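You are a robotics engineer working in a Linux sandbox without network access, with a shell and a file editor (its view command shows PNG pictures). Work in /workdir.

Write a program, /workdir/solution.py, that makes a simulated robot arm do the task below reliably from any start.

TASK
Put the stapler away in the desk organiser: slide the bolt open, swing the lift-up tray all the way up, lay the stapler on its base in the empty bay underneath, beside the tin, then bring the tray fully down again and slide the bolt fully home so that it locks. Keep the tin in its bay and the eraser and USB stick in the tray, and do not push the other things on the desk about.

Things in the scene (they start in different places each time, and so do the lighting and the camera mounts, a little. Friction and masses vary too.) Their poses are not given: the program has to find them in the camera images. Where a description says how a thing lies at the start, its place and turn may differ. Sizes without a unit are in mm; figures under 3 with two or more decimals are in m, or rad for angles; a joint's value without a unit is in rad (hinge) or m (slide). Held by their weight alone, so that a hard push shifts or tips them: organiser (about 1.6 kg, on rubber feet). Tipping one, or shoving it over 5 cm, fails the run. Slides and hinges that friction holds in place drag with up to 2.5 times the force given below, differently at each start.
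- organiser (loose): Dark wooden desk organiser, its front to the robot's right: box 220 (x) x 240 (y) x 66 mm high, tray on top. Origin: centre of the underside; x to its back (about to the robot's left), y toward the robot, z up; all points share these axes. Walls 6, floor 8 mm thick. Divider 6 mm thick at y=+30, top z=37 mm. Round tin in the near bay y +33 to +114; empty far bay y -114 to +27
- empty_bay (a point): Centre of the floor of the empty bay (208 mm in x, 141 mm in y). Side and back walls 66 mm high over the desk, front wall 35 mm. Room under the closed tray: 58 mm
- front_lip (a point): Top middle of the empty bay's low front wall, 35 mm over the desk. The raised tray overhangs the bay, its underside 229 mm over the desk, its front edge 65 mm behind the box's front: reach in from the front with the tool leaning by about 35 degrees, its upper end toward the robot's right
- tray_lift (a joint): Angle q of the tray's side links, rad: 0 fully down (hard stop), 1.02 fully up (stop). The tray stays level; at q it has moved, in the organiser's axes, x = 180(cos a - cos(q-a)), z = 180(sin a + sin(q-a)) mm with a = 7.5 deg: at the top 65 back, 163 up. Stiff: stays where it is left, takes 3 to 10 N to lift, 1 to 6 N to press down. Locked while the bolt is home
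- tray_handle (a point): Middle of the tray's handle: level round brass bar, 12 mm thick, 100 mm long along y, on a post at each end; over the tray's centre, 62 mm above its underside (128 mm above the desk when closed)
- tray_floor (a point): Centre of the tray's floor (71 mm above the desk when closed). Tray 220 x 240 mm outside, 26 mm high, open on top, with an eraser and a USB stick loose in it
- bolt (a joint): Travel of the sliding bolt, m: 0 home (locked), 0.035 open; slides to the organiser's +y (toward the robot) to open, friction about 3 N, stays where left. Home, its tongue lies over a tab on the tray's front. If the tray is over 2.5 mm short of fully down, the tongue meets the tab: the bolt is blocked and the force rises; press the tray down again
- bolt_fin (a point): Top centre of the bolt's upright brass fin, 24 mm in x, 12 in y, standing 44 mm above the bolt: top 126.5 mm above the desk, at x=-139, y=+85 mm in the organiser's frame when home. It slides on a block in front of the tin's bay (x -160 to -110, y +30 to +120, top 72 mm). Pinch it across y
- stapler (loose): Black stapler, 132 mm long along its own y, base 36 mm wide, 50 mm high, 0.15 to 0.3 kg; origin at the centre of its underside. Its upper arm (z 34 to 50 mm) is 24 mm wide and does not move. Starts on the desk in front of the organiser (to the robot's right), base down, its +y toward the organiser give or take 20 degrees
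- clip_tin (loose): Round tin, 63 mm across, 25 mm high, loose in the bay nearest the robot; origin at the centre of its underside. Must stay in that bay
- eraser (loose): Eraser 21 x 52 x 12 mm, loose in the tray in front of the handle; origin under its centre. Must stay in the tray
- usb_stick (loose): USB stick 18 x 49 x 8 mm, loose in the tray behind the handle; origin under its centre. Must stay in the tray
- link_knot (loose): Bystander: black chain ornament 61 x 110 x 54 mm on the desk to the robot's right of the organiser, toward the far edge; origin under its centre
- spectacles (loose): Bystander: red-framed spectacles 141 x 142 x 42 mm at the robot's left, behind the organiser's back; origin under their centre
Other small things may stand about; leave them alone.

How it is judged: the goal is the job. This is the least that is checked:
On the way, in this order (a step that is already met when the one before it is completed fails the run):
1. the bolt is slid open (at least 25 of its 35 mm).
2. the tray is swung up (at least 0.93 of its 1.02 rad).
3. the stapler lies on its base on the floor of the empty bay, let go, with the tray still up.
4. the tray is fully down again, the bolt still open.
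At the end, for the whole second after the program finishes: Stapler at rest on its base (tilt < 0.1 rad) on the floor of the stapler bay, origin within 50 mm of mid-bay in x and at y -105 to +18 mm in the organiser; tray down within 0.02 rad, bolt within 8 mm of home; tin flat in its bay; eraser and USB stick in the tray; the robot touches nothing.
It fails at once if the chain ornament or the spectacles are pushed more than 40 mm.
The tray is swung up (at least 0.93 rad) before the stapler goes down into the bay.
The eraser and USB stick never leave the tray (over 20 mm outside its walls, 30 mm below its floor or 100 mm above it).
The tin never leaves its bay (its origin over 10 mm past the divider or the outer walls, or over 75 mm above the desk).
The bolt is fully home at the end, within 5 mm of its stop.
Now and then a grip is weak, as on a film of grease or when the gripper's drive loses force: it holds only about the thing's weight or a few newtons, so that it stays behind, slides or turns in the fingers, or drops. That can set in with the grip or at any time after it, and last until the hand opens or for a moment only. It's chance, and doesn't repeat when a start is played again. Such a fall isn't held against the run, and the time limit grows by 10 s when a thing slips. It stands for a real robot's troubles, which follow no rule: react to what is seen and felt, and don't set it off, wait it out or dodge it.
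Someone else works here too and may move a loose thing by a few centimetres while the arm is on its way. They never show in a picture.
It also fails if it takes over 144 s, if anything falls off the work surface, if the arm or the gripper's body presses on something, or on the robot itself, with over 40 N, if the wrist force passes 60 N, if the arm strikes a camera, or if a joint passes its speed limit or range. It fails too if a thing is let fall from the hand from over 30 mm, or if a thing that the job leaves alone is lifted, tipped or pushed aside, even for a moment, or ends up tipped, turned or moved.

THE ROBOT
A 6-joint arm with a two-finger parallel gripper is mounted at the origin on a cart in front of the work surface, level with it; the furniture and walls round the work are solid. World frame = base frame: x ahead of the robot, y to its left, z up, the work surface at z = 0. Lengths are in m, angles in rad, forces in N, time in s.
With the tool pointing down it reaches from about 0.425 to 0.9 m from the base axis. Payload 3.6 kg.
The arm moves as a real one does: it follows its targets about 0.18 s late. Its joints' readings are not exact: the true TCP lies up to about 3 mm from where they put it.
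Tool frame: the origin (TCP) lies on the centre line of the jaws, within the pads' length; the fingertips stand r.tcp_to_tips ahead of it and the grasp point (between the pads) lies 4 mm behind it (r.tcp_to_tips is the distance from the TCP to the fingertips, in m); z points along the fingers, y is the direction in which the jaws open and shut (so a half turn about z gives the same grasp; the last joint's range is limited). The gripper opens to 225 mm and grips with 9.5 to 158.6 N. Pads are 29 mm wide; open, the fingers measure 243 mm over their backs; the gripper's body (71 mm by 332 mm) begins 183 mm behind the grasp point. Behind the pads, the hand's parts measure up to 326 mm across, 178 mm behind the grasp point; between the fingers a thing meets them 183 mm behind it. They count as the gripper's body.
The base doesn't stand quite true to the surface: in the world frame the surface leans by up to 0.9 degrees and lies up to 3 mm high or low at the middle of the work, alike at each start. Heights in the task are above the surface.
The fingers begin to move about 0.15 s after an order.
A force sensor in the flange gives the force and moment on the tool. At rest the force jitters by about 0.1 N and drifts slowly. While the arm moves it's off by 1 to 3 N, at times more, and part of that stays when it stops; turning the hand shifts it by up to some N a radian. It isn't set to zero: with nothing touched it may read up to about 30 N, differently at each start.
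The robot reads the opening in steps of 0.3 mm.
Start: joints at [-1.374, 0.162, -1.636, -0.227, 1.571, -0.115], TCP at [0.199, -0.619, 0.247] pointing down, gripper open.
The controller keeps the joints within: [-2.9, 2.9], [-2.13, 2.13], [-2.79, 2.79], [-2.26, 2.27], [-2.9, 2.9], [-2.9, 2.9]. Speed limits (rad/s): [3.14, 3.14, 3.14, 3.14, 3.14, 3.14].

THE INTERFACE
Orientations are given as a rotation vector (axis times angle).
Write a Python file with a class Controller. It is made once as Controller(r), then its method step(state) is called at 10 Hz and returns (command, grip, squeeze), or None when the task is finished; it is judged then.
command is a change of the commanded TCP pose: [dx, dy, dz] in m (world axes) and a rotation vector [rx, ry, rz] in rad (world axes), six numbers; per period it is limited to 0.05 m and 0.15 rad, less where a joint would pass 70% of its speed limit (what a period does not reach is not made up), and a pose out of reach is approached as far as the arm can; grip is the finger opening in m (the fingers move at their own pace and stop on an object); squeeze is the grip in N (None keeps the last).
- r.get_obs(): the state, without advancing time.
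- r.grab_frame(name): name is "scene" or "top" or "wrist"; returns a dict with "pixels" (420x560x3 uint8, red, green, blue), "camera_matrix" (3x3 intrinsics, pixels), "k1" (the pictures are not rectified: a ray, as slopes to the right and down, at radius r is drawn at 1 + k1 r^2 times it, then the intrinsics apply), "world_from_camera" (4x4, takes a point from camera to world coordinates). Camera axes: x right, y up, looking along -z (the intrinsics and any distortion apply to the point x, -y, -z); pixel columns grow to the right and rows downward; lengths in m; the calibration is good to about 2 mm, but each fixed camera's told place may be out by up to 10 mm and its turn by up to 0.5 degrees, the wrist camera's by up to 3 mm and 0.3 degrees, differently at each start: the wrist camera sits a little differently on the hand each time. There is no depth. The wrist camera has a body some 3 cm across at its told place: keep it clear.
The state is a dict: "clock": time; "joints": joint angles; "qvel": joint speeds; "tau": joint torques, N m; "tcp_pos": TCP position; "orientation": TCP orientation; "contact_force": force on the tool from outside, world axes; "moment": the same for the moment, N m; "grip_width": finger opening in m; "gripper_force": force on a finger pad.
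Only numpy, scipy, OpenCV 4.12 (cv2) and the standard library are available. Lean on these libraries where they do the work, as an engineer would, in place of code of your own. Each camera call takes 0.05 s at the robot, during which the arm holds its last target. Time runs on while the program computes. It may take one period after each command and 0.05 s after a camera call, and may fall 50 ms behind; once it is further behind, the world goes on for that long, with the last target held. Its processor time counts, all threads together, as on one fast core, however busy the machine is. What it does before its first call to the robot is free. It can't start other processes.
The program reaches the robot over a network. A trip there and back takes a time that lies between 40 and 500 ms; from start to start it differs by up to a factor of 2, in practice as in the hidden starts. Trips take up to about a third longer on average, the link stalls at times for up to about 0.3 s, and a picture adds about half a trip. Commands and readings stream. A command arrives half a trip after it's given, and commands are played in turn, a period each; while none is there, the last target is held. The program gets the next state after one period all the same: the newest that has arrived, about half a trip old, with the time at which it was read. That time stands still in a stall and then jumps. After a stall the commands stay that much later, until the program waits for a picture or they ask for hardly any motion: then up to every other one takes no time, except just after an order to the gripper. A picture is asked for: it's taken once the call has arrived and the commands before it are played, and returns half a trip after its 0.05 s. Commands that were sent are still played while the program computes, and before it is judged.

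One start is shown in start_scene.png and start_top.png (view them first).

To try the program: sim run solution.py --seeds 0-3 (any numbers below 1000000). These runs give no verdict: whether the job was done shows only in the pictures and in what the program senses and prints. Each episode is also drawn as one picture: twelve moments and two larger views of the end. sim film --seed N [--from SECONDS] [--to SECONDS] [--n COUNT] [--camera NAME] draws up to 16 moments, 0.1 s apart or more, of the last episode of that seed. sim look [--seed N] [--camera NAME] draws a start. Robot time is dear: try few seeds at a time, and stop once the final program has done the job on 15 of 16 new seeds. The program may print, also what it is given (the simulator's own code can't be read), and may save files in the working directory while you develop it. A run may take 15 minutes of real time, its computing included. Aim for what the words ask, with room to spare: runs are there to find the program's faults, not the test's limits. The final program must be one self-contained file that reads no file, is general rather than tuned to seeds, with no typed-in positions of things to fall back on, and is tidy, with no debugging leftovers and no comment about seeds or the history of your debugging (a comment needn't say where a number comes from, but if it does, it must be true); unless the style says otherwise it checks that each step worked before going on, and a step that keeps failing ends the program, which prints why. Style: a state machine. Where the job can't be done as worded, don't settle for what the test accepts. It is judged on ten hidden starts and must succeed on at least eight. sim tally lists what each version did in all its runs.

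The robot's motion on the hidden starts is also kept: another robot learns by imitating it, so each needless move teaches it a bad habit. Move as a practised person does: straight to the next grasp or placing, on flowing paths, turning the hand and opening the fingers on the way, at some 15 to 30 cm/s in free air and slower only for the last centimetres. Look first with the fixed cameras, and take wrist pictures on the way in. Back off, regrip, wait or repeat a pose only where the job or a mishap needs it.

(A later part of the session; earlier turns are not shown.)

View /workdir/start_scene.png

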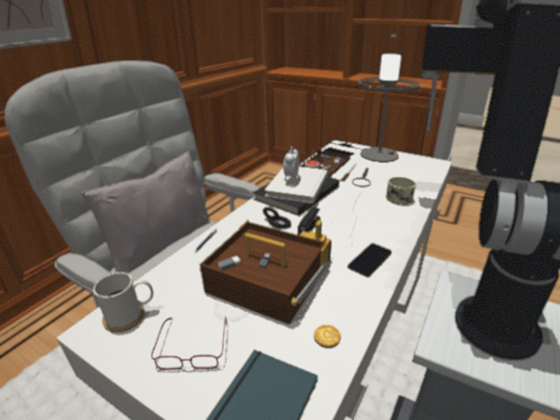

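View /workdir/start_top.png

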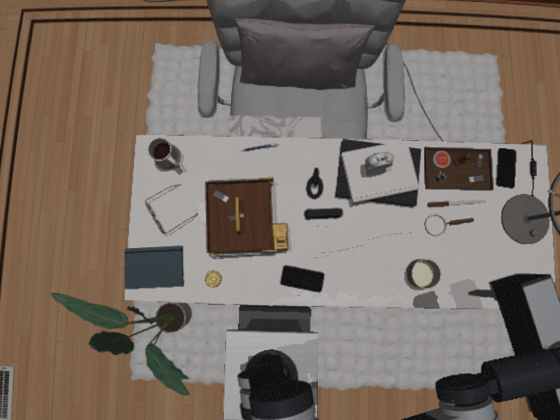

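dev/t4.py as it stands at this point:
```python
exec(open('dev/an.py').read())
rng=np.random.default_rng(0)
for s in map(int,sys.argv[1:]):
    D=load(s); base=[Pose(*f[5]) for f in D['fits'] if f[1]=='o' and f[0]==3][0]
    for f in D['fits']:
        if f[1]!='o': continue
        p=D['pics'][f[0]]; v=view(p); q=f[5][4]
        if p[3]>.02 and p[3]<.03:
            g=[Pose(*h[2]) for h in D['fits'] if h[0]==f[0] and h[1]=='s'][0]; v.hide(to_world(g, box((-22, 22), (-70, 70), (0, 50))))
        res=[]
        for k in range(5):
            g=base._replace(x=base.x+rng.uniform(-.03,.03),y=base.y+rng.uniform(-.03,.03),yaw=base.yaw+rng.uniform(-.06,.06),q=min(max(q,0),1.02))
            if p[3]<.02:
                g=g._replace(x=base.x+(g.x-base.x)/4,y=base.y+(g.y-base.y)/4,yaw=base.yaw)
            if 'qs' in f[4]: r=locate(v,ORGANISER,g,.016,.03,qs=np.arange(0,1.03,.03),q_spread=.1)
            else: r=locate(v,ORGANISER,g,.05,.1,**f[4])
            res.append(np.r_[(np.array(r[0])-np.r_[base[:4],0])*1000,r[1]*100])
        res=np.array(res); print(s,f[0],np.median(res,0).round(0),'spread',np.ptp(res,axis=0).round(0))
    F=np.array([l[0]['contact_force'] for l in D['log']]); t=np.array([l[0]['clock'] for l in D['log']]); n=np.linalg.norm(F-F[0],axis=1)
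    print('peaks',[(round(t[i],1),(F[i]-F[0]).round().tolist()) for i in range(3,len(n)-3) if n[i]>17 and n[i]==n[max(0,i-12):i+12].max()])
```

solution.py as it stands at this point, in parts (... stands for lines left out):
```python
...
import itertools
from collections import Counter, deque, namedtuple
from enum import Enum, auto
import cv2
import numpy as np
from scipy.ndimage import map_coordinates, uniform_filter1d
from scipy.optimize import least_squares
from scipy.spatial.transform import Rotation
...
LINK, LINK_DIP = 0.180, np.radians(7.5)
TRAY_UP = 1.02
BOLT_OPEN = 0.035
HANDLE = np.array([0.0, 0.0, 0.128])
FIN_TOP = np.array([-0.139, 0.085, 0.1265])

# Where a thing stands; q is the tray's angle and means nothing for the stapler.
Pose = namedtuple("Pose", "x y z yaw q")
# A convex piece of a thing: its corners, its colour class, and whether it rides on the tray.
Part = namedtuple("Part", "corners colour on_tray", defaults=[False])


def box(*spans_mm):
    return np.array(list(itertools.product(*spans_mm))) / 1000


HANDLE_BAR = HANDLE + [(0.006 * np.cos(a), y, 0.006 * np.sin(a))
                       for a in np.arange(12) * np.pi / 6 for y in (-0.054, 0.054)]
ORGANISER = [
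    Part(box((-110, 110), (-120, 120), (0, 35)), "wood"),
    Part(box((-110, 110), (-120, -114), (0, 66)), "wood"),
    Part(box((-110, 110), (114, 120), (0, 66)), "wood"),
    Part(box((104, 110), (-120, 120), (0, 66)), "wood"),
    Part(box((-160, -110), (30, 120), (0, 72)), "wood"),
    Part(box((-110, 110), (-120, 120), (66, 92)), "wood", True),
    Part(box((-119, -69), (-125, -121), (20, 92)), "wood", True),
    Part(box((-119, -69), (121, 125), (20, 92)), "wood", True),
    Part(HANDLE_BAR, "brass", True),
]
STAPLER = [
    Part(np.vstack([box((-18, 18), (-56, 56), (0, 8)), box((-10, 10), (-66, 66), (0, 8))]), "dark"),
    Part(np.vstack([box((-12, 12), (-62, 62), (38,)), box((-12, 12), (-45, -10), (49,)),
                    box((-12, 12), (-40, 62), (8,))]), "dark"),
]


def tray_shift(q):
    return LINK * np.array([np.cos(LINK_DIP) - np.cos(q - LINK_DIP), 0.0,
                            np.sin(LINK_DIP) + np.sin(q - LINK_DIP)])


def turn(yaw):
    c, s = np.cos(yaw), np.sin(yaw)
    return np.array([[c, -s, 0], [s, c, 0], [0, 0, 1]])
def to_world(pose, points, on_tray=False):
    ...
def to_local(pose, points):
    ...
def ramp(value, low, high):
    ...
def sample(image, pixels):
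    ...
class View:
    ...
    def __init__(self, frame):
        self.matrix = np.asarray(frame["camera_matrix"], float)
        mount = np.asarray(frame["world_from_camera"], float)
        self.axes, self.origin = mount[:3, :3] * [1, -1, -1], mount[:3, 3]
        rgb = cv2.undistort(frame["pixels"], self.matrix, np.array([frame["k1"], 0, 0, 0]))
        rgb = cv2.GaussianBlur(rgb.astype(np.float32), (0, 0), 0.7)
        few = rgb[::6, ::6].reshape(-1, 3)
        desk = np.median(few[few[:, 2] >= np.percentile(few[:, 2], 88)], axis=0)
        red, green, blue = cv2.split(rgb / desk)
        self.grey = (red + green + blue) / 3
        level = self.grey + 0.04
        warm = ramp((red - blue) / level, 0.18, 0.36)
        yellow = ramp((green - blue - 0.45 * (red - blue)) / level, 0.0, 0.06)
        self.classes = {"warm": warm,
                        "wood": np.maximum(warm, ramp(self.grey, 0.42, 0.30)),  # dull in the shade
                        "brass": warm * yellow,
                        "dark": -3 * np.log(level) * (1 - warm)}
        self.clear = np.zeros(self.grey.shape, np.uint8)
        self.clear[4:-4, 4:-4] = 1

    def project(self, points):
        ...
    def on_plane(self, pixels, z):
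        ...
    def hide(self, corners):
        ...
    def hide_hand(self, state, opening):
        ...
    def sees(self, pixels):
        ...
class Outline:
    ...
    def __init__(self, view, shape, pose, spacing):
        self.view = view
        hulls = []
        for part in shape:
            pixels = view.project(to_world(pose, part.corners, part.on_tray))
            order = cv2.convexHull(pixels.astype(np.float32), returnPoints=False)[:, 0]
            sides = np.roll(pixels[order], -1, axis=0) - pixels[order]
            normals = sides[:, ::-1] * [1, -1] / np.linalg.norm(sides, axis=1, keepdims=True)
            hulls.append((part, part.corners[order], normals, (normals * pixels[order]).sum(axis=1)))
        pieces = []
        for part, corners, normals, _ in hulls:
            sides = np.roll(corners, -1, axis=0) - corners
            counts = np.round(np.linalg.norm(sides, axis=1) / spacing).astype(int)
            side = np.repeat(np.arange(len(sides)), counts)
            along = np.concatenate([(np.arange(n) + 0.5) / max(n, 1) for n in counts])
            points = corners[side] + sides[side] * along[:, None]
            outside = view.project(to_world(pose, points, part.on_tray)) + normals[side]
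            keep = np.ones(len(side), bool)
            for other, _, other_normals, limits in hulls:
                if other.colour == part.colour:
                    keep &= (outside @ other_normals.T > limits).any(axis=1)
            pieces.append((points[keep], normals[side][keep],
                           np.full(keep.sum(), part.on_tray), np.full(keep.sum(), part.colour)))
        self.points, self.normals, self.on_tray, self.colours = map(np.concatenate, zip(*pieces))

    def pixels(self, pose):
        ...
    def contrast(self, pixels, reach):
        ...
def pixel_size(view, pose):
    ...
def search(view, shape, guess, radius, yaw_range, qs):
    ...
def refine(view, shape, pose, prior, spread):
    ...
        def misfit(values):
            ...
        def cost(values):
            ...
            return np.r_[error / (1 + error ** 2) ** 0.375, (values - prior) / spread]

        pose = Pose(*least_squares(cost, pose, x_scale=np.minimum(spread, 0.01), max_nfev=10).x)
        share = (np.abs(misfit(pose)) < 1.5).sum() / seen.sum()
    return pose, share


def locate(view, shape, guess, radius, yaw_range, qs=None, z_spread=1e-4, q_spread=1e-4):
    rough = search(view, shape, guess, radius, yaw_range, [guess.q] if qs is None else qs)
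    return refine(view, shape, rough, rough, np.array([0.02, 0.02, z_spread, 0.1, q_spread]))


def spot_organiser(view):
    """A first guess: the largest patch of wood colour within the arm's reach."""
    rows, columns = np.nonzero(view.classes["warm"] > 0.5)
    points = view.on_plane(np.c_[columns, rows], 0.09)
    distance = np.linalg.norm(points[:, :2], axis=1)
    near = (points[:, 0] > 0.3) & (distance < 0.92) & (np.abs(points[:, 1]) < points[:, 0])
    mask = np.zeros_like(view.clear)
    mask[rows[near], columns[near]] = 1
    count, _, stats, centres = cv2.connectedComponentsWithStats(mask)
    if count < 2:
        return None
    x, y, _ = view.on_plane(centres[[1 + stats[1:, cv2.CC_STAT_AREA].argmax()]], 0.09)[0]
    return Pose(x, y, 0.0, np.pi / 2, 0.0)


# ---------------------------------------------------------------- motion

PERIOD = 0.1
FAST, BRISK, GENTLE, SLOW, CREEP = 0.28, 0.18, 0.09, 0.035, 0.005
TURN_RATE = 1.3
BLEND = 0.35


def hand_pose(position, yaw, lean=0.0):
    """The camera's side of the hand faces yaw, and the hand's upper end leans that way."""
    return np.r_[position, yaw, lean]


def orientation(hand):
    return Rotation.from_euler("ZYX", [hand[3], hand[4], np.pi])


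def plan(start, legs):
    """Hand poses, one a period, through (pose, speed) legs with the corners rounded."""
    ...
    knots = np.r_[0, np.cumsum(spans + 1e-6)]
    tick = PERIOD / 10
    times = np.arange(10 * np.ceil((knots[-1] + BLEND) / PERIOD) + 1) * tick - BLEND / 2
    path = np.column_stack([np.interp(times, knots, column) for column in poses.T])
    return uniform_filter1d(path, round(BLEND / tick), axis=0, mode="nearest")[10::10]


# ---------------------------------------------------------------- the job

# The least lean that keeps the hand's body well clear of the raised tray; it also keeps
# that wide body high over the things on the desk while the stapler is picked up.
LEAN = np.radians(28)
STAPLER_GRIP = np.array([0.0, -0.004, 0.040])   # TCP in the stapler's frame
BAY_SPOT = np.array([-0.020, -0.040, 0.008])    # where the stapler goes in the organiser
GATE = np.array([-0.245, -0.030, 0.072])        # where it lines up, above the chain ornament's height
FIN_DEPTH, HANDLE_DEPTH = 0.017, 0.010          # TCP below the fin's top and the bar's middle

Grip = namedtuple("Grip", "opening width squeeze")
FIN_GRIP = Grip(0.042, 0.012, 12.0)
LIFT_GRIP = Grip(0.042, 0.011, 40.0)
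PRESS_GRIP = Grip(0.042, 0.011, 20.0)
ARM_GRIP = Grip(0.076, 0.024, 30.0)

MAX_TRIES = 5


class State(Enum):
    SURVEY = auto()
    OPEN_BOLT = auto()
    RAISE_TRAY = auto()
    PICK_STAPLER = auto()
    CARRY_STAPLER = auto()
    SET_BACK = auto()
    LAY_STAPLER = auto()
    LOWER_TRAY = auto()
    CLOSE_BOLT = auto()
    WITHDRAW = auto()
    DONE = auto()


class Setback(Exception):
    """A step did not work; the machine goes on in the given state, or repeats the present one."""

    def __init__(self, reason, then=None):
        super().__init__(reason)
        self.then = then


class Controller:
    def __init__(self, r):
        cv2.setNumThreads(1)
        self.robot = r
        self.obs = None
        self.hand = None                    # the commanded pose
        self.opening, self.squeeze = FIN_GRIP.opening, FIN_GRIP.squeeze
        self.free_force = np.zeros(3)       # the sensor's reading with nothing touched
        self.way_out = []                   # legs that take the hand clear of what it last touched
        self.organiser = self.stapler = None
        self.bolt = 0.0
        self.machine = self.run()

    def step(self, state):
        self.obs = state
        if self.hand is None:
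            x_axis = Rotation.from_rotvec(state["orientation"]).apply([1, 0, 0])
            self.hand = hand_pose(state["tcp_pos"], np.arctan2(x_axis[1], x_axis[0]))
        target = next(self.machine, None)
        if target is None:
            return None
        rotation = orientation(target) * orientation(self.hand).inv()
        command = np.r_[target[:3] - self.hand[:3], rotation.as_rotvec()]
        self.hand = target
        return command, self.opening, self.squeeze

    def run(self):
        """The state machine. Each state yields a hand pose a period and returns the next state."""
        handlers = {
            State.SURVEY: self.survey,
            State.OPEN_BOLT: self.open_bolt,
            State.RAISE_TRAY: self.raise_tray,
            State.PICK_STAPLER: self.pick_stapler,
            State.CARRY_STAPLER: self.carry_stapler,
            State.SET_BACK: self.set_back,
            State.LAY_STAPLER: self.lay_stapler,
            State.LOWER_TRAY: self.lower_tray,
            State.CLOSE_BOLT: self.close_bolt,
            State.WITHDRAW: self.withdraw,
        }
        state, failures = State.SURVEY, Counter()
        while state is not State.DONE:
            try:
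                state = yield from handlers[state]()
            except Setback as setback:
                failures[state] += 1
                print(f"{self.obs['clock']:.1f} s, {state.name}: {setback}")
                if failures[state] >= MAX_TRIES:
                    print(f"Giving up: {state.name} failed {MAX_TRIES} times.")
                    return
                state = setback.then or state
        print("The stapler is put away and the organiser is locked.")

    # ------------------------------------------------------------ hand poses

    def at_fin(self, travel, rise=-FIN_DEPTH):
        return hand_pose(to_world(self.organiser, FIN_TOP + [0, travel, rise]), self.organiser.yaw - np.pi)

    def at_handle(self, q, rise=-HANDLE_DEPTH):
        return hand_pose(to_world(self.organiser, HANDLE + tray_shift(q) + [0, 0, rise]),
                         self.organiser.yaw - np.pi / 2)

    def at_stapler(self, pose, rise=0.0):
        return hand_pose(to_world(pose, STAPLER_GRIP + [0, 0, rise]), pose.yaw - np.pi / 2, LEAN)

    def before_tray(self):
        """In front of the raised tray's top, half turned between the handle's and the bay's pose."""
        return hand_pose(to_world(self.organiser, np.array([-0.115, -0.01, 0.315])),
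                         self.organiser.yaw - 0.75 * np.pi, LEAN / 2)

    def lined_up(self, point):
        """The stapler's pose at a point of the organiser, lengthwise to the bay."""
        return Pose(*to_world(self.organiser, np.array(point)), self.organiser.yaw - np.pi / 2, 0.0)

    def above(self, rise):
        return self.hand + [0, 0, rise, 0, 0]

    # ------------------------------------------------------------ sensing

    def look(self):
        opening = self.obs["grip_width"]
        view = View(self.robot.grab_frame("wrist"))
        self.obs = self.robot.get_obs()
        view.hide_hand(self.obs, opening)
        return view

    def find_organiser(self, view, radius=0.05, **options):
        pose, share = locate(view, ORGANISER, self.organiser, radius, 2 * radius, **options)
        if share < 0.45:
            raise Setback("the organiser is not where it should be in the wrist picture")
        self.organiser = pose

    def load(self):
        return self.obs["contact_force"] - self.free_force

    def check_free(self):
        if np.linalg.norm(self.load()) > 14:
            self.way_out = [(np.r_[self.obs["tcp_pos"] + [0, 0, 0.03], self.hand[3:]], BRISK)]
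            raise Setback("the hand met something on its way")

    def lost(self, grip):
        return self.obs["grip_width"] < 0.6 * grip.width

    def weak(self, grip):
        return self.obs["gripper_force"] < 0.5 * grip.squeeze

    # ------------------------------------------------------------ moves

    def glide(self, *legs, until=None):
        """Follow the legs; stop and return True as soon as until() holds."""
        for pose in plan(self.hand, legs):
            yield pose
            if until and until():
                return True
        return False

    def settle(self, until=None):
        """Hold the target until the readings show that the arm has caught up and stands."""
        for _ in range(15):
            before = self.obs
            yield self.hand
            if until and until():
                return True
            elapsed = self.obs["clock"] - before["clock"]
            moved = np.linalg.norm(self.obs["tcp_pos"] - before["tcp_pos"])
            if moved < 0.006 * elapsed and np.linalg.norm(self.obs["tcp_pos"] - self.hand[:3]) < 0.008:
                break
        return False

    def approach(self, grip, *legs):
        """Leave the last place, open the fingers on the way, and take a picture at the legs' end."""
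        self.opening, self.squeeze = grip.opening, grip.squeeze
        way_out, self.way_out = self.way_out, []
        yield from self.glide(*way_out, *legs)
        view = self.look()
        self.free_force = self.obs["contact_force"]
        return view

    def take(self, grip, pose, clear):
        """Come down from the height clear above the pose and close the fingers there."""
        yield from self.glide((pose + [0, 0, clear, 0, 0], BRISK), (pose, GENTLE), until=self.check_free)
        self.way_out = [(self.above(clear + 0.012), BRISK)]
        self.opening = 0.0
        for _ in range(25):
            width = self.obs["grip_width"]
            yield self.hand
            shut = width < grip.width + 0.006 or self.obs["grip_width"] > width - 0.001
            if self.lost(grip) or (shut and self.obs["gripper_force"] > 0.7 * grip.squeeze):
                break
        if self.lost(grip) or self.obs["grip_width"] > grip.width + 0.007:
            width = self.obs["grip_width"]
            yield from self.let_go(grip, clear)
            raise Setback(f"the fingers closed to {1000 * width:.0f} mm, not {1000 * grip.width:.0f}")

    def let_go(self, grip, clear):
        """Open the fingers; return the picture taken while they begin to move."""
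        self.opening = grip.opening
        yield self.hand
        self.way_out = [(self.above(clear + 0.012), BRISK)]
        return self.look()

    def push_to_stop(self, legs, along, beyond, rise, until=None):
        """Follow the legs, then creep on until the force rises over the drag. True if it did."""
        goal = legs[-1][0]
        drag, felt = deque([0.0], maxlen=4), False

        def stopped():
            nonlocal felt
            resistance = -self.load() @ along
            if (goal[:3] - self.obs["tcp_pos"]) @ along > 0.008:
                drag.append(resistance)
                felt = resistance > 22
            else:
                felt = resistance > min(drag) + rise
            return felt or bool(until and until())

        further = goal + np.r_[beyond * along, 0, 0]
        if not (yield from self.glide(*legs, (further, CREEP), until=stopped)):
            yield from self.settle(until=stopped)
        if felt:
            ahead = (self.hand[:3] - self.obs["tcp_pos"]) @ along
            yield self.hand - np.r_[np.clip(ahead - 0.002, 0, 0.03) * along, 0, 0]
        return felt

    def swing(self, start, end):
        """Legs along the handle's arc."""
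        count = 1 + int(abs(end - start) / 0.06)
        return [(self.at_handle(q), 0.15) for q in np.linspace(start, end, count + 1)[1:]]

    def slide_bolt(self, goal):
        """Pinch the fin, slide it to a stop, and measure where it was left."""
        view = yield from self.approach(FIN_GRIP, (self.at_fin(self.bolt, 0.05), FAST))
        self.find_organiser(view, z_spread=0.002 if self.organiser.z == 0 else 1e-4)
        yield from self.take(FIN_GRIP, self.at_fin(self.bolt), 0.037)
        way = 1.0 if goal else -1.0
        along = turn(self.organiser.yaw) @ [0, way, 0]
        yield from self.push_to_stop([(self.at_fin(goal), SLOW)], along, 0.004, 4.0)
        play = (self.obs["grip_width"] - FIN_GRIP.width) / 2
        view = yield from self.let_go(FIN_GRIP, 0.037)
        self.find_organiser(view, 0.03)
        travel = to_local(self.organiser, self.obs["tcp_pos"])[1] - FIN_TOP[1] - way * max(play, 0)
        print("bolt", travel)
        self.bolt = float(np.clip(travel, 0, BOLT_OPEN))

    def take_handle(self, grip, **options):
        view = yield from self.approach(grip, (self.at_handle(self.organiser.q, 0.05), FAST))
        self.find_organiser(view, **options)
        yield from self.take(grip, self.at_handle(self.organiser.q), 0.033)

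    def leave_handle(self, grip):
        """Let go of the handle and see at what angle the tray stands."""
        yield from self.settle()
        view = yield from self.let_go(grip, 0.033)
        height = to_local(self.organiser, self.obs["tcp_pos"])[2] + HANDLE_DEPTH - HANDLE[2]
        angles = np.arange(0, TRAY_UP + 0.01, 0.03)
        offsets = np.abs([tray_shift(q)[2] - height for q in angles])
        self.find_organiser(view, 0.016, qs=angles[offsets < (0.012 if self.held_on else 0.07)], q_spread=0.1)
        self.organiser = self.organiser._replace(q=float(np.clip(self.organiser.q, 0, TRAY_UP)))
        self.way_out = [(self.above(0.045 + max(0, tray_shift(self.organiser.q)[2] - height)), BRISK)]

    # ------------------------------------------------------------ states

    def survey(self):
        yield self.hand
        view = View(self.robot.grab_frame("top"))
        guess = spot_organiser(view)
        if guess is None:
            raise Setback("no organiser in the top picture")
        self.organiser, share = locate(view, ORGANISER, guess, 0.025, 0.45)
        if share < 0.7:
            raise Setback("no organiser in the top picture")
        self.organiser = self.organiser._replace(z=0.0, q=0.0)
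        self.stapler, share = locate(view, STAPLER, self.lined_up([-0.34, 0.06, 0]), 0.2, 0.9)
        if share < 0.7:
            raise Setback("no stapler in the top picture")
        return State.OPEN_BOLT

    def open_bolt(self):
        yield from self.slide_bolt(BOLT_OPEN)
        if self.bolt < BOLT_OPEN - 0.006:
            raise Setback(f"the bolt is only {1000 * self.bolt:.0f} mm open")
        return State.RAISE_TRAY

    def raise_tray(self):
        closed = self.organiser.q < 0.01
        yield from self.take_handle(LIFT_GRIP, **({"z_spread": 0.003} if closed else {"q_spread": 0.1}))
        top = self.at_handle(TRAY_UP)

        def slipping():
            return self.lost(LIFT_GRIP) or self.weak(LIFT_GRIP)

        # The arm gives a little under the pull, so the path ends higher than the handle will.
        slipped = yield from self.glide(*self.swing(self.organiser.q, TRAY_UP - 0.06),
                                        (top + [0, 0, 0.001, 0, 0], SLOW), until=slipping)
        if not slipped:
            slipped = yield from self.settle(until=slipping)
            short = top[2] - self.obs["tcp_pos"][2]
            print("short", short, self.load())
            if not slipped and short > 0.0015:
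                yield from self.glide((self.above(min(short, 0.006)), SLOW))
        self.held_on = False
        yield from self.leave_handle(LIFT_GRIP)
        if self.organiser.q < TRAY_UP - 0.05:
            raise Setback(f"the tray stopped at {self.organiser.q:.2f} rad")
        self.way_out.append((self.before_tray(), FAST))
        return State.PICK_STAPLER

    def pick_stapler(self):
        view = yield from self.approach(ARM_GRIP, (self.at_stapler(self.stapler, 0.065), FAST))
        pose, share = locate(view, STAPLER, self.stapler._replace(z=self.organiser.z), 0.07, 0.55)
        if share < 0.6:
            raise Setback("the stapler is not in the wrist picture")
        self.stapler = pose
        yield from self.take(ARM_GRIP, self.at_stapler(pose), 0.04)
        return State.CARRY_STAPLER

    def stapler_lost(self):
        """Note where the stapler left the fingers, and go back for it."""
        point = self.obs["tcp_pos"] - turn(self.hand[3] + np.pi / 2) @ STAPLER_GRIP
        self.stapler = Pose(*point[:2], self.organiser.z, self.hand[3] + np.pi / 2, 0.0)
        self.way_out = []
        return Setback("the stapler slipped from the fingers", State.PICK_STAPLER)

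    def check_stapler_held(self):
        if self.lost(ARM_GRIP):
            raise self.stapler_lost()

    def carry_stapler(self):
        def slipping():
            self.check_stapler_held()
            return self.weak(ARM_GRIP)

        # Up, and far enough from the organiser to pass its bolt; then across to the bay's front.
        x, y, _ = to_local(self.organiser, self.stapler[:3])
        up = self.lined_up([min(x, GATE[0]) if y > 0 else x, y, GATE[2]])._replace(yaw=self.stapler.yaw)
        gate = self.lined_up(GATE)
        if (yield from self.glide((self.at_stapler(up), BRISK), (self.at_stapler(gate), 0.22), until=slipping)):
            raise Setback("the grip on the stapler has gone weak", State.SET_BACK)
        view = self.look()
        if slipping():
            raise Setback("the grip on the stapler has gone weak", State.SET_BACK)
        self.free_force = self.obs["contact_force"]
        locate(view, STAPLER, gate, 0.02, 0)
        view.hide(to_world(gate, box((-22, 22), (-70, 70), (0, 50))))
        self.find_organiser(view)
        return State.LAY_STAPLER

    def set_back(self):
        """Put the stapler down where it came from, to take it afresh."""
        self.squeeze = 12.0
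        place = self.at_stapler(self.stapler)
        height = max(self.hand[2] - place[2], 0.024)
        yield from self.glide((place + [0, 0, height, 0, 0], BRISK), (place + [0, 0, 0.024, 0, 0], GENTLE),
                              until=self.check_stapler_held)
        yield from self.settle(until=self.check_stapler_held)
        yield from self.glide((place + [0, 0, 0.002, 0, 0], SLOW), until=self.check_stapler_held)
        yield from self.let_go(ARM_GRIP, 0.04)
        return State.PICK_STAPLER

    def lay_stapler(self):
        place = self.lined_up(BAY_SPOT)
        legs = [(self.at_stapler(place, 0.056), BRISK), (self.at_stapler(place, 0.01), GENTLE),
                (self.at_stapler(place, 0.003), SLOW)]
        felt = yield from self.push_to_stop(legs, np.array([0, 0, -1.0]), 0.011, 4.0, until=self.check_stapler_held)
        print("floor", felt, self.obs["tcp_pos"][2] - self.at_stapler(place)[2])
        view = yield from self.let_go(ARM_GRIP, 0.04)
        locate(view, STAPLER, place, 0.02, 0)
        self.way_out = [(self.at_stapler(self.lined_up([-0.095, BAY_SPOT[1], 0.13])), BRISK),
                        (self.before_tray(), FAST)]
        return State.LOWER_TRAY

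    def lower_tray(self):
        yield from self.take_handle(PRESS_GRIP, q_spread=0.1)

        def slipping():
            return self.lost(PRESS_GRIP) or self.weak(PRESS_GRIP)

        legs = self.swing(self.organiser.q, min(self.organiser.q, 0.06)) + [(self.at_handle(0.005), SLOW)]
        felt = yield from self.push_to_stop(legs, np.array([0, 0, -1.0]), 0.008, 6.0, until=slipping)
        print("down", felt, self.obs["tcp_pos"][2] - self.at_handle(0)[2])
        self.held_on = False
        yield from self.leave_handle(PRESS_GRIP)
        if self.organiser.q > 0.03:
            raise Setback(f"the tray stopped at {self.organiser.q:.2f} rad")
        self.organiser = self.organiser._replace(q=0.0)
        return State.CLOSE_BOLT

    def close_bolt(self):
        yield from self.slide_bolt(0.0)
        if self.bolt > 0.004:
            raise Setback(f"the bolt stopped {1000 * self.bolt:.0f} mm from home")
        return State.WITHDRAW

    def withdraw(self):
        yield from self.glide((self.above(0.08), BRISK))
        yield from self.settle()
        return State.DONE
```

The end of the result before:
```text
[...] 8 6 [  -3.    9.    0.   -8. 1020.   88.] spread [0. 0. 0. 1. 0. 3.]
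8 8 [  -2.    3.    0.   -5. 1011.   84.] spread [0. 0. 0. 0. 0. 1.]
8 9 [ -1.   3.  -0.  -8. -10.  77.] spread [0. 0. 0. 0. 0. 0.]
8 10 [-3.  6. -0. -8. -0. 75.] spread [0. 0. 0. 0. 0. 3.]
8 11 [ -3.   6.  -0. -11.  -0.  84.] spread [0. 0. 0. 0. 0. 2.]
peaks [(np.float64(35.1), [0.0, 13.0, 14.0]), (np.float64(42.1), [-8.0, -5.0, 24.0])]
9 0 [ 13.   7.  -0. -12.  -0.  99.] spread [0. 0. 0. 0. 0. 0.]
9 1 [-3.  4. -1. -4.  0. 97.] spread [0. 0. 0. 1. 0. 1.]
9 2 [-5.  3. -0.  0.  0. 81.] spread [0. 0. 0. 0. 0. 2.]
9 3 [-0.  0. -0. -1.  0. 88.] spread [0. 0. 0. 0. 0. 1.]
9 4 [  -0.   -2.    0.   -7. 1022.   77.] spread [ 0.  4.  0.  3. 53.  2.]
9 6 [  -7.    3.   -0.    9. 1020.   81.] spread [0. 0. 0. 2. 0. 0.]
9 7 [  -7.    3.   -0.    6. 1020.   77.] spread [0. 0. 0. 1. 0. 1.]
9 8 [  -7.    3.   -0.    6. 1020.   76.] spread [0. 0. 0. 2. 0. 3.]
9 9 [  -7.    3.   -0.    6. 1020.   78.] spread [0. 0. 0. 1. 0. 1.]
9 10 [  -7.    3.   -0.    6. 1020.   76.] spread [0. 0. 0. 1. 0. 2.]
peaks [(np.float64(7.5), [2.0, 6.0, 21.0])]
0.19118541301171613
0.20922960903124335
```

```bash
cd /workdir; python3 - <<'E'
s=open('dev/p1.py').read()
s=s.replace('Part(box((-110, 110), (-120, 120), (66, 92)), "wood", True)','Part(box((-110, 110), (-120, 120), (66, 92)), "warm", True)')
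s=s.replace('(20, 92)), "wood", True)','(20, 92)), "warm", True)')
s=s.replace('''                if other.colour == part.colour:
''','''                if "brass" not in (part.colour, other.colour):   # the bar shows against the tray
''')
s=s.replace('''        self.classes = {"warm": warm,
                        "wood": np.maximum(warm, ramp(self.grey, 0.42, 0.30)),  # dull in the shade
''','''        self.classes = {"warm": warm,
                        "wood": np.maximum(warm, ramp(self.grey, 0.42, 0.30)),  # shaded walls show little colour
''')
s=s.replace('''def spot_organiser(view):''','''def slide_in_hand(view, pose):
    """How far the stapler's rear end lies ahead of where pose has it; 0 if it cannot be made out."""
    outline = Outline(view, STAPLER, pose, 0.004)
    slides = np.arange(-0.03, 0.031, 0.001)
    trials = view.project(to_world(pose, outline.points[:, None] + np.outer(slides, [0, 1, 0])))
    scores = outline.contrast(trials, 2.0)[outline.points[:, 1] < -0.04].mean(axis=0)
    return slides[scores > scores.max() - 0.03].mean() if scores.max() > 0.75 else 0.0


def spot_organiser(view):''')
s=s.replace('''def locate(view, shape, guess, radius, yaw_range, qs=None, z_spread=1e-4, q_spread=1e-4):
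''','''def locate(view, shape, guess, radius, yaw_range, qs=None, z_spread=1e-4, q_spread=1e-4):
    """Search, then refine. The height and the tray's angle stay unless given a spread."""
''')
s=s.replace('''def box(*spans_mm):
''','''def box(*spans_mm):
    """The corners, in m, of a box with these x, y and z spans in mm."""
''')
s=s.replace('''def tray_shift(q):
''','''def tray_shift(q):
    """How far the tray has moved at angle q, in the organiser's axes."""
''')
s=s.replace('''ORGANISER = [
    Part(box((-110, 110), (-120, 120), (0, 35)), "wood"),
    Part(box((-110, 110), (-120, -114), (0, 66)), "wood"),
    Part(box((-110, 110), (114, 120), (0, 66)), "wood"),
    Part(box((104, 110), (-120, 120), (0, 66)), "wood"),
    Part(box((-160, -110), (30, 120), (0, 72)), "wood"),
    Part(box((-110, 110), (-120, 120), (66, 92)), "warm", True),
    Part(box((-119, -69), (-125, -121), (20, 92)), "warm", True),
''','''ORGANISER = [
    Part(box((-110, 110), (-120, 120), (0, 35)), "wood"),           # box, up to the front lip
    Part(box((-110, 110), (-120, -114), (0, 66)), "wood"),          # side and back walls
    Part(box((-110, 110), (114, 120), (0, 66)), "wood"),
    Part(box((104, 110), (-120, 120), (0, 66)), "wood"),
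    Part(box((-160, -110), (30, 120), (0, 72)), "wood"),            # the bolt's block
    Part(box((-110, 110), (-120, 120), (66, 92)), "warm", True),    # tray
    Part(box((-119, -69), (-125, -121), (20, 92)), "warm", True),   # its side plates
''')
s=s.replace('''STAPLER = [
    Part(np.vstack([box((-18, 18), (-56, 56), (0, 8)), box((-10, 10), (-66, 66), (0, 8))]), "dark"),
''','''STAPLER_BASE = np.vstack([box((-18, 18), (-56, 56), (0, 8)), box((-10, 10), (-66, 66), (0, 8))])
STAPLER = [
    Part(STAPLER_BASE, "dark"),
''')
open('dev/p1.py','w').write(s)
a=open('dev/p2.py').read()
a=a[:a.index('# ---------------------------------------------------------------- the job')]
a=a.replace('''FAST, BRISK, GENTLE, SLOW, CREEP = 0.28, 0.18, 0.09, 0.035, 0.005
TURN_RATE = 1.3
BLEND = 0.35
''','''FAST, BRISK, GENTLE, SLOW, CREEP = 0.27, 0.18, 0.09, 0.035, 0.005   # m/s
TURN_RATE = 1.3   # rad/s
BLEND = 0.35      # s over which starts, stops and corners are smoothed
DOWN = np.array([0.0, 0.0, -1.0])
''')
a=a.replace('''def orientation(hand):''','''def raised(hand, rise):
    return hand + [0, 0, rise, 0, 0]


def orientation(hand):''')
a+='''# ---------------------------------------------------------------- the job

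# Enough lean to keep the hand's body clear of the raised tray, and no more, so that the
# wide body stays high over the things on the desk while the stapler is picked up.
LEAN = np.radians(27)
STAPLER_GRIP = np.array([0.0, -0.004, 0.042])   # the TCP in the stapler's frame
FIN_DEPTH, HANDLE_DEPTH = 0.017, 0.010          # the TCP below the fin's top and the bar's middle
# Places of the stapler in the organiser's frame: lined up before the bay, higher than the
# chain ornament; and laid down in the bay.
GATE = np.array([-0.245, -0.030, 0.078])
BAY_SPOT = np.array([-0.023, -0.040, 0.008])
FRONT_LIP_X = -0.107

# Opening on the way in, width of the thing, squeeze, and the rise that frees the fingertips.
# The light squeezes let the pads slip before the force at a hard stop gets large.
Grip = namedtuple("Grip", "opening width squeeze clear")
FIN_GRIP = Grip(0.042, 0.012, 12.0, 0.037)
LIFT_GRIP = Grip(0.042, 0.011, 40.0, 0.033)
PRESS_GRIP = Grip(0.042, 0.011, 20.0, 0.033)
ARM_GRIP = Grip(0.056, 0.024, 30.0, 0.038)
SET_DOWN_SQUEEZE = 15.0

MAX_TRIES = 5


class State(Enum):
    SURVEY = auto()
    OPEN_BOLT = auto()
    RAISE_TRAY = auto()
    PICK_STAPLER = auto()
    CARRY_STAPLER = auto()
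    LINE_UP = auto()
    SET_BACK = auto()
    LAY_STAPLER = auto()
    LOWER_TRAY = auto()
    CLOSE_BOLT = auto()
    FREE_BOLT = auto()
    WITHDRAW = auto()
    DONE = auto()


class Setback(Exception):
    """A step did not work; the machine goes on in the given state, or repeats the present one."""

    def __init__(self, reason, then=None):
        super().__init__(reason)
        self.then = then


class Controller:
    def __init__(self, r):
        cv2.setNumThreads(1)
        self.robot = r
        self.obs = None
        self.hand = None                    # the commanded pose
        self.opening, self.squeeze = FIN_GRIP.opening, FIN_GRIP.squeeze
        self.free_force = np.zeros(3)       # the sensor's reading with nothing touched
        self.way_out = []                   # legs that take the hand clear of what it last touched
        self.organiser = self.stapler = None
        self.desk_spot = None               # where the stapler last stood on the desk
        self.bolt = 0.0
        self.machine = self.run()

    def step(self, state):
        self.obs = state
        if self.hand is None:
            x_axis = Rotation.from_rotvec(state["orientation"]).apply([1, 0, 0])
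            self.hand = hand_pose(state["tcp_pos"], np.arctan2(x_axis[1], x_axis[0]))
        target = next(self.machine, None)
        if target is None:
            return None
        rotation = orientation(target) * orientation(self.hand).inv()
        command = np.r_[target[:3] - self.hand[:3], rotation.as_rotvec()]
        self.hand = target
        return command, self.opening, self.squeeze

    def run(self):
        """The state machine. Each state yields a hand pose a period and returns the next state."""
        handlers = {
            State.SURVEY: self.survey,
            State.OPEN_BOLT: self.open_bolt,
            State.RAISE_TRAY: self.raise_tray,
            State.PICK_STAPLER: self.pick_stapler,
            State.CARRY_STAPLER: self.carry_stapler,
            State.LINE_UP: self.line_up,
            State.SET_BACK: self.set_back,
            State.LAY_STAPLER: self.lay_stapler,
            State.LOWER_TRAY: self.lower_tray,
            State.CLOSE_BOLT: self.close_bolt,
            State.FREE_BOLT: self.free_bolt,
            State.WITHDRAW: self.withdraw,
        }
        state, failures = State.SURVEY, Counter()
        while state is not State.DONE:
            try:
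                state = yield from handlers[state]()
            except Setback as setback:
                failures[state] += 1
                print(f"{self.obs['clock']:.1f} s, {state.name}: {setback}")
                if failures[state] >= MAX_TRIES:
                    print(f"Giving up: {state.name} failed {MAX_TRIES} times.")
                    return
                state = setback.then or state
        print("The stapler is put away and the organiser is locked.")

    # ------------------------------------------------------------ places

    def at_fin(self, travel, rise=-FIN_DEPTH):
        return hand_pose(to_world(self.organiser, FIN_TOP + [0, travel, rise]), self.organiser.yaw - np.pi)

    def at_handle(self, q, rise=-HANDLE_DEPTH):
        return hand_pose(to_world(self.organiser, HANDLE + tray_shift(q) + [0, 0, rise]),
                         self.organiser.yaw - np.pi / 2)

    def at_stapler(self, pose, rise=0.0):
        return hand_pose(to_world(pose, STAPLER_GRIP + [0, 0, rise]), pose.yaw - np.pi / 2, LEAN)

    def before_tray(self):
        """In front of the raised tray's top, half turned between the handle's and the bay's pose."""
        return hand_pose(to_world(self.organiser, np.array([-0.115, -0.01, 0.315])),
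                         self.organiser.yaw - 0.75 * np.pi, LEAN / 2)

    def out_of_bay(self):
        return [(self.at_stapler(self.lined_up([-0.095, BAY_SPOT[1], 0.13])), BRISK), (self.before_tray(), FAST)]

    def lined_up(self, point):
        """The stapler's pose at a point of the organiser, lengthwise to the bay."""
        return Pose(*to_world(self.organiser, np.array(point)), self.organiser.yaw - np.pi / 2, 0.0)

    def lifted(self, pose):
        """The stapler at carrying height, drawn back if it has to pass the bolt."""
        x, y, _ = to_local(self.organiser, pose[:3])
        if y > 0 and x < -0.16:
            x = min(x, GATE[0])
        return self.lined_up([x, y, GATE[2]])._replace(yaw=pose.yaw)

    def rest_height(self, pose):
        """About how high over the desk the stapler rests there: in the bay, across its lip, or 0."""
        x, y, _ = to_local(self.organiser, pose[:3])
        if y > 0.03 or x < FRONT_LIP_X - 0.069:
            return 0.0
        return max(BAY_SPOT[2], 0.022 - 0.2 * abs(x - FRONT_LIP_X))

    def in_bay(self, pose):
        x, y, _ = to_local(self.organiser, to_world(pose, STAPLER_BASE)).T
        return x.min() > -0.098 and x.max() < 0.107 and y.min() > -0.117 and y.max() < 0.030

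    # ------------------------------------------------------------ sensing

    def look(self):
        opening = self.obs["grip_width"]
        view = View(self.robot.grab_frame("wrist"))
        self.obs = self.robot.get_obs()
        view.hide_hand(self.obs, opening)
        return view

    def find_organiser(self, view, radius=0.05, **options):
        pose, share = locate(view, ORGANISER, self.organiser, radius, 2 * radius, **options)
        if share < 0.5:
            raise Setback("the organiser cannot be made out in the wrist picture")
        self.organiser = pose._replace(q=float(np.clip(pose.q, 0, TRAY_UP)))

    def find_stapler(self, view):
        """Update the stapler's pose; return the share of its outline that fits."""
        pose = self.stapler
        for _ in range(3):
            height = self.rest_height(pose)
            pose, share = locate(view, STAPLER, self.stapler._replace(z=self.organiser.z + height), 0.07, 0.55)
            if abs(self.rest_height(pose) - height) < 0.003:
                break
        if share < 0.5:
            raise Setback("no stapler on its base in the wrist picture")
        self.stapler = pose
        return share

    def load(self):
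        return self.obs["contact_force"] - self.free_force

    def lost(self, grip):
        return self.obs["grip_width"] < 0.6 * grip.width

    def slipping(self, grip):
        return self.lost(grip) or self.obs["gripper_force"] < 0.5 * grip.squeeze

    def check_free(self):
        if np.linalg.norm(self.load()) > 14:
            self.way_out = [(np.r_[self.obs["tcp_pos"] - 0.03 * DOWN, self.hand[3:]], BRISK)]
            raise Setback("the hand met something on its way down")

    def check_stapler_held(self):
        if self.lost(ARM_GRIP):
            self.stapler = Pose(*self.obs["tcp_pos"][:2], self.organiser.z, self.hand[3] + np.pi / 2, 0.0)
            self.way_out = []
            raise Setback("the stapler slipped from the fingers", State.PICK_STAPLER)

    def check_stapler_firm(self):
        self.check_stapler_held()
        if self.stapler == self.desk_spot and self.slipping(ARM_GRIP):
            raise Setback("the grip on the stapler has gone weak", State.SET_BACK)

    # ------------------------------------------------------------ moves

    def glide(self, *legs, until=None):
        """Follow the legs; stop and return True as soon as until() holds."""
        for pose in plan(self.hand, legs):
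            yield pose
            if until and until():
                return True
        return False

    def settle(self, until=None):
        """Hold the target until the readings show that the arm has caught up and stands."""
        for _ in range(15):
            before = self.obs
            yield self.hand
            if until and until():
                return True
            elapsed = self.obs["clock"] - before["clock"]
            moved = np.linalg.norm(self.obs["tcp_pos"] - before["tcp_pos"])
            if moved < 0.003 * elapsed and np.linalg.norm(self.obs["tcp_pos"] - self.hand[:3]) < 0.008:
                break
        return False

    def approach(self, grip, hover):
        """Leave the last place, set the fingers on the way, and take a picture from hover."""
        self.opening, self.squeeze = grip.opening, grip.squeeze
        way_out, self.way_out = self.way_out, []
        yield from self.glide(*way_out, (hover, FAST))
        view = self.look()
        self.free_force = self.obs["contact_force"]
        return view

    def take(self, grip, pose):
        """Come down on the pose, close the fingers, and check what they hold."""
        yield from self.glide((raised(pose, grip.clear), BRISK), (pose, GENTLE), until=self.check_free)
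        self.opening = 0.0
        for _ in range(25):
            yield self.hand
            width = self.obs["grip_width"]
            if width > grip.opening - 0.002:
                self.check_free()
            if self.lost(grip) or (width < grip.width + 0.007 and not self.slipping(grip)):
                break
        if self.lost(grip) or width >= grip.width + 0.007:
            yield from self.let_go(grip)
            raise Setback(f"the fingers closed to {1000 * width:.0f} mm, not {1000 * grip.width:.0f}")

    def let_go(self, grip):
        """Open the fingers; return a picture, taken in the time they need to get going."""
        self.opening = grip.opening
        yield self.hand
        self.way_out = [(raised(self.hand, grip.clear + 0.012), BRISK)]
        return self.look()

    def push_to_stop(self, legs, along, beyond, rise, until=None):
        """Follow the legs, then creep on until the force rises over the drag. True if it did."""
        goal = legs[-1][0]
        drag, felt = deque([0.0], maxlen=4), False

        def stopped():
            nonlocal felt
            resistance = -self.load() @ along
            if (goal[:3] - self.obs["tcp_pos"]) @ along > 0.008:
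                drag.append(resistance)
                felt = resistance > 22
            else:
                felt = resistance > min(drag) + rise
            return bool(until and until()) or felt

        if not (yield from self.glide(*legs, (goal + np.r_[beyond * along, 0, 0], CREEP), until=stopped)):
            yield from self.settle(until=stopped)
        if felt:
            # The readings are late, so the target has run on; take that back.
            ahead = (self.hand[:3] - self.obs["tcp_pos"]) @ along
            yield self.hand - np.r_[np.clip(ahead - 0.002, 0, 0.04) * along, 0, 0]
        return felt

    def slide_bolt(self, goal, **options):
        """Pinch the fin, slide it to its stop, and measure where it was left. True if a stop was felt."""
        view = yield from self.approach(FIN_GRIP, self.at_fin(self.bolt, 0.05))
        self.find_organiser(view, **options)
        yield from self.take(FIN_GRIP, self.at_fin(self.bolt))
        way = 1.0 if goal else -1.0
        end = self.at_fin(goal)
        end[2] = self.obs["tcp_pos"][2]
        felt = yield from self.push_to_stop([(end, SLOW)], turn(self.organiser.yaw) @ [0, way, 0], 0.004, 4.0)
        forced_open = max(self.obs["grip_width"] - FIN_GRIP.width, 0) / 2
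        view = yield from self.let_go(FIN_GRIP)
        try:
            self.find_organiser(view, 0.03)
        finally:
            travel = to_local(self.organiser, self.obs["tcp_pos"])[1] - FIN_TOP[1] - way * forced_open
            self.bolt = float(np.clip(travel, 0, BOLT_OPEN))
        return felt

    def swing(self, end):
        """Legs along the handle's arc from where the tray stands."""
        start = self.organiser.q
        return [(self.at_handle(q), 0.15) for q in np.linspace(start, end, 2 + int(abs(end - start) / 0.06))[1:]]

    def take_handle(self, grip, **options):
        view = yield from self.approach(grip, self.at_handle(self.organiser.q, 0.05))
        self.find_organiser(view, **options)
        yield from self.take(grip, self.at_handle(self.organiser.q))

    def leave_handle(self, grip):
        """Let go of the handle and see at what angle the tray stands."""
        view = yield from self.let_go(grip)
        self.find_organiser(view, 0.016, qs=np.linspace(0, TRAY_UP, 35), q_spread=0.03)
        over = self.hand.copy()
        over[2] = max(over[2], self.at_handle(self.organiser.q, grip.clear)[2])
        self.way_out = [(over, BRISK)]

    # ------------------------------------------------------------ states

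    def survey(self):
        yield self.hand
        view = View(self.robot.grab_frame("top"))
        guess = spot_organiser(view)
        pose, share = locate(view, ORGANISER, guess, 0.025, 0.45) if guess else (None, 0.0)
        if share < 0.7:
            raise Setback("no organiser in the top picture")
        self.organiser = pose
        self.stapler, share = locate(view, STAPLER, self.lined_up([-0.34, 0.06, 0]), 0.2, 0.9)
        if share < 0.7:
            raise Setback("no stapler in the top picture")
        return State.OPEN_BOLT

    def open_bolt(self):
        yield from self.slide_bolt(BOLT_OPEN, z_spread=0.002)
        if self.bolt < BOLT_OPEN - 0.005:
            raise Setback(f"the bolt is only {1000 * self.bolt:.0f} mm open")
        return State.RAISE_TRAY

    def raise_tray(self):
        def slipping():
            return self.slipping(LIFT_GRIP)

        unknown = {"z_spread": 0.003} if self.organiser.q < 0.01 else {"q_spread": 0.1}
        yield from self.take_handle(LIFT_GRIP, **unknown)
        top = self.at_handle(TRAY_UP)
        legs = self.swing(max(self.organiser.q, TRAY_UP - 0.06)) + [(raised(top, 0.001), SLOW)]
        if not ((yield from self.glide(*legs, until=slipping)) or (yield from self.settle(until=slipping))):
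            short = top[2] - self.obs["tcp_pos"][2]   # the arm gives under a stiff tray
            if short > 0.0015:
                yield from self.glide((raised(self.hand, min(short, 0.006)), SLOW))
        yield from self.leave_handle(LIFT_GRIP)
        if self.organiser.q < TRAY_UP - 0.045:
            raise Setback(f"the tray stopped at {self.organiser.q:.2f} rad")
        self.way_out.append((self.before_tray(), FAST))
        return State.PICK_STAPLER

    def pick_stapler(self):
        view = yield from self.approach(ARM_GRIP, self.at_stapler(self.stapler, 0.065))
        share = self.find_stapler(view)
        if self.in_bay(self.stapler):
            if share < 0.7:
                raise Setback("the stapler is in the bay, but does not seem to lie on its base")
            self.way_out = self.out_of_bay()
            return State.LOWER_TRAY
        if self.rest_height(self.stapler) == 0:
            self.desk_spot = self.stapler
        # Near the raised tray the hand may turn only so far before its body's end swings into it.
        room = -0.02 - to_local(self.organiser, self.stapler[:3])[0]
        play, lane = np.arcsin(np.clip(room / 0.166, 0, 1)), self.organiser.yaw - np.pi / 2
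        grasp = self.stapler._replace(yaw=np.clip(self.stapler.yaw, lane - play, lane + play))
        yield from self.take(ARM_GRIP, self.at_stapler(grasp))
        return State.CARRY_STAPLER

    def carry_stapler(self):
        up = self.at_stapler(self.lifted(self.stapler))
        up[3] = self.hand[3]
        yield from self.glide((up, BRISK), (self.at_stapler(self.lined_up(GATE)), FAST),
                              until=self.check_stapler_firm)
        return State.LINE_UP

    def line_up(self):
        yield self.hand
        view = self.look()
        self.check_stapler_firm()
        self.free_force = self.obs["contact_force"]
        yaw = self.hand[3] + np.pi / 2
        held = Pose(*(self.hand[:3] - turn(yaw) @ STAPLER_GRIP), yaw, 0.0)
        if self.desk_spot and not -0.010 < slide_in_hand(view, held) < 0.015:
            raise Setback("the stapler has shifted in the fingers", State.SET_BACK)
        view.hide(to_world(held, box((-22, 22), (-70, 70), (0, 50))))
        self.find_organiser(view)
        return State.LAY_STAPLER

    def set_back(self):
        """Put the stapler down where it last stood, to take it afresh."""
        place = self.at_stapler(self.desk_spot)
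        legs = [(raised(place, 0.024), GENTLE)]
        if np.linalg.norm(self.hand[:2] - place[:2]) > 0.03:
            legs.insert(0, (self.at_stapler(self.lifted(self.desk_spot)), BRISK))
        if self.hand[2] > place[2] + 0.024:
            yield from self.glide(*legs, until=self.check_stapler_held)
            yield from self.settle(until=self.check_stapler_held)
        self.squeeze = SET_DOWN_SQUEEZE
        yield from self.glide((raised(place, 0.002), SLOW), until=self.check_stapler_held)
        yield from self.let_go(ARM_GRIP)
        self.stapler = self.desk_spot
        return State.PICK_STAPLER

    def lay_stapler(self):
        place = self.lined_up(BAY_SPOT)
        down = self.at_stapler(place)

        def watch():
            self.check_stapler_held()
            if self.hand[2] < down[2] + 0.02:
                self.squeeze = SET_DOWN_SQUEEZE

        legs = [(raised(down, 0.062), BRISK), (raised(down, 0.012), GENTLE), (raised(down, 0.005), SLOW)]
        felt = yield from self.push_to_stop(legs, DOWN, 0.016, 4.0, until=watch)
        gap = self.obs["tcp_pos"][2] - down[2]
        if gap > 0.025:
            yield from self.glide((raised(self.hand, 0.01), BRISK), (self.at_stapler(self.lined_up(GATE)), BRISK))
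            raise Setback("the stapler met something on its way into the bay", State.LINE_UP)
        view = yield from self.let_go(ARM_GRIP)
        pose, share = locate(view, STAPLER, place, 0.02, 0)
        self.stapler = place
        if not (felt and gap < 0.012 and share > 0.55 and self.in_bay(pose)):
            raise Setback("not sure that the stapler lies flat in the bay", State.PICK_STAPLER)
        self.way_out = self.out_of_bay()
        return State.LOWER_TRAY

    def lower_tray(self):
        yield from self.take_handle(PRESS_GRIP, q_spread=0.1)
        legs = self.swing(min(self.organiser.q, 0.06)) + [(self.at_handle(0.005), SLOW)]
        felt = yield from self.push_to_stop(legs, DOWN, 0.008, 6.0, until=lambda: self.slipping(PRESS_GRIP))
        yield from self.leave_handle(PRESS_GRIP)
        if self.organiser.q > 0.015 or not felt:
            raise Setback(f"the tray is not surely on its stop, at {self.organiser.q:.2f} rad")
        self.organiser = self.organiser._replace(q=0.0)
        return State.CLOSE_BOLT

    def close_bolt(self):
        felt = yield from self.slide_bolt(0.0)
        if felt and self.bolt > 0.010:
            raise Setback("the bolt is blocked by the tray's tab", State.FREE_BOLT)
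        if self.bolt > 0.003:
            raise Setback(f"the bolt stopped {1000 * self.bolt:.0f} mm from home")
        return State.WITHDRAW

    def free_bolt(self):
        yield from self.slide_bolt(BOLT_OPEN)
        return State.LOWER_TRAY

    def withdraw(self):
        yield from self.glide((raised(self.hand, 0.08), BRISK))
        yield from self.settle()
        return State.DONE
'''
open('dev/p2.py','w').write(a)
E
cat dev/p1.py dev/p2.py > solution.py
sed -i "s/qs=np.arange(0,1.03,.03),q_spread=.1/qs=np.linspace(0,1.02,35),q_spread=.03/" dev/t4.py
OPENBLAS_NUM_THREADS=1 python3 dev/t4.py 2 3 4 5 6 7 8 9 | grep -v peaks | awk '$2==3||$2==4||$2==9||$2==1||$2==8'; python3 - <<'E'
exec(open('/workdir/dev/an.py').read())
for s in range(2,10):
    D=load(s)
    for f in D['fits']:
        p=D['pics'][f[0]]
        if f[1]=='s' and f[2][2]>.04:
            g=Pose(*f[2]); v=view(p); print(s,f[0],[round(1000*slide_in_hand(v,Pose(*to_world(g,np.array([0,d,0])),g.yaw,0)),1) for d in (0,.015,-.02)])
E
```

```text
2 1 [ 1.  6.  1.  4.  0. 89.] spread [0. 0. 0. 1. 0. 2.]
2 3 [ 0. -0.  1.  1.  0. 77.] spread [0. 0. 0. 0. 0. 1.]
2 4 [  -1.   -6.    0.   -3. 1054.   71.] spread [0. 0. 0. 1. 2. 1.]
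2 8 [  -0.    0.    0.    1. 1024.   79.] spread [0. 0. 0. 0. 0. 2.]
2 9 [ 0.  2.  0. -2. -6. 82.] spread [0. 0. 0. 0. 0. 1.]
3 1 [-1.  2. -0. -7.  0. 98.] spread [0. 0. 0. 0. 0. 0.]
3 3 [-0. -0.  1.  1.  0. 83.] spread [0. 0. 0. 0. 0. 1.]
3 4 [  -1.   -4.    0.   -4. 1052.   65.] spread [ 1.  8.  0.  4. 85.  8.]
3 8 [  -1.    3.    0.   -1. 1018.   83.] spread [0. 0. 0. 0. 0. 2.]
3 9 [-1.  3. -0. -4. -5. 80.] spread [0. 0. 0. 0. 0. 3.]
4 1 [-1.  4. -3.  2. -0. 85.] spread [0. 0. 0. 0. 0. 2.]
4 3 [-0.  0. -0. -2.  0. 85.] spread [0. 0. 0. 0. 0. 0.]
4 4 [  -0.    0.    0.   -6. 1016.   75.] spread [ 0.  3.  0.  2. 16.  3.]
4 8 [  -4.    9.    0.    6. 1020.   83.] spread [0. 0. 0. 1. 0. 2.]
4 9 [  -4.    9.    0.    7. 1020.   82.] spread [0. 0. 0. 1. 0. 3.]
5 1 [-4.  3. -3.  2. -0. 83.] spread [0. 0. 0. 1. 0. 2.]
5 3 [ 0. -0.  0. -0.  0. 79.] spread [0. 0. 0. 0. 0. 0.]
5 4 [  -1.   -2.    0.   -7. 1027.   76.] spread [0. 1. 0. 1. 4. 1.]
5 8 [  -1.    1.    0.   -5. 1009.   86.] spread [0. 0. 0. 1. 0. 2.]
5 9 [-1.  0. -0. -7. -8. 82.] spread [0. 0. 0. 0. 0. 0.]
6 1 [-1.  5. -0.  4.  0. 95.] spread [0. 0. 0. 0. 0. 3.]
6 3 [-0. -0.  0.  0.  0. 78.] spread [0. 0. 0. 0. 0. 2.]
6 4 [  -0.   -1.    0.   -7. 1021.   74.] spread [0. 1. 0. 1. 5. 0.]
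6 8 [  -1.    2.    0.   -3. 1011.   84.] spread [0. 0. 0. 0. 0. 1.]
6 9 [-0.  1. -0. -5. -9. 80.] spread [0. 0. 0. 0. 0. 2.]
7 1 [-1.  4. -1.  2.  0. 87.] spread [0. 0. 0. 1. 0. 2.]
7 3 [ 0. -0. -0.  0.  0. 80.] spread [0. 0. 0. 0. 0. 1.]
7 4 [   0.    1.    0.   -4. 1016.   77.] spread [0. 0. 0. 0. 1. 2.]
7 8 [  -0.    3.    0.    1. 1009.   90.] spread [0. 0. 0. 0. 0. 1.]
7 9 [-0.  3. -0. -1. -9. 82.] spread [0. 0. 0. 0. 0. 0.]
8 1 [-1.  4. -2.  1. -0. 85.] spread [0. 0. 0. 0. 0. 6.]
8 3 [ 0.  0. -0. -0.  0. 79.] spread [ 2.  0.  1. 12.  0.  4.]
8 4 [  -1.   -0.    0.  -10. 1022.   78.] spread [0. 1. 0. 2. 9. 5.]
8 8 [  -2.    3.    0.   -5. 1011.   86.] spread [0. 0. 0. 0. 0. 1.]
8 9 [ -1.   3.  -0.  -8. -10.  78.] spread [0. 0. 0. 0. 0. 1.]
9 1 [-4.  4. -1. -1.  0. 84.] spread [0. 0. 0. 0. 0. 0.]
9 3 [-0.  0. -0. -1.  0. 87.] spread [12.  2.  1. 39.  0. 34.]
9 4 [  -0.   -2.    0.   -7. 1022.   77.] spread [  1.  11.   0.   4. 136.  10.]
9 8 [  -7.    3.   -0.    6. 1020.   76.] spread [0. 0. 0. 2. 0. 3.]
9 9 [  -7.    3.   -0.    6. 1020.   78.] spread [0. 0. 0. 1. 0. 1.]
2 6 [np.float64(-6.5), np.float64(-21.5), np.float64(13.5)]
3 6 [0.0, 0.0, 0.0]
4 8 [np.float64(-10.5), np.float64(-25.5), np.float64(9.5)]
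4 9 [np.float64(-10.0), np.float64(-25.0), np.float64(10.0)]
4 10 [np.float64(-10.0), np.float64(-25.0), np.float64(10.0)]
4 11 [np.float64(-10.0), np.float64(-25.0), np.float64(10.0)]
5 6 [0.0, 0.0, 0.0]
6 6 [0.0, 0.0, 0.0]
7 6 [0.0, 0.0, 0.0]
8 6 [0.0, 0.0, 0.0]
9 6 [0.0, 0.0, 0.0]
9 7 [0.0, 0.0, 0.0]
9 8 [0.0, 0.0, 0.0]
9 9 [0.0, 0.0, 0.0]
9 10 [0.0, 0.0, 0.0]
```

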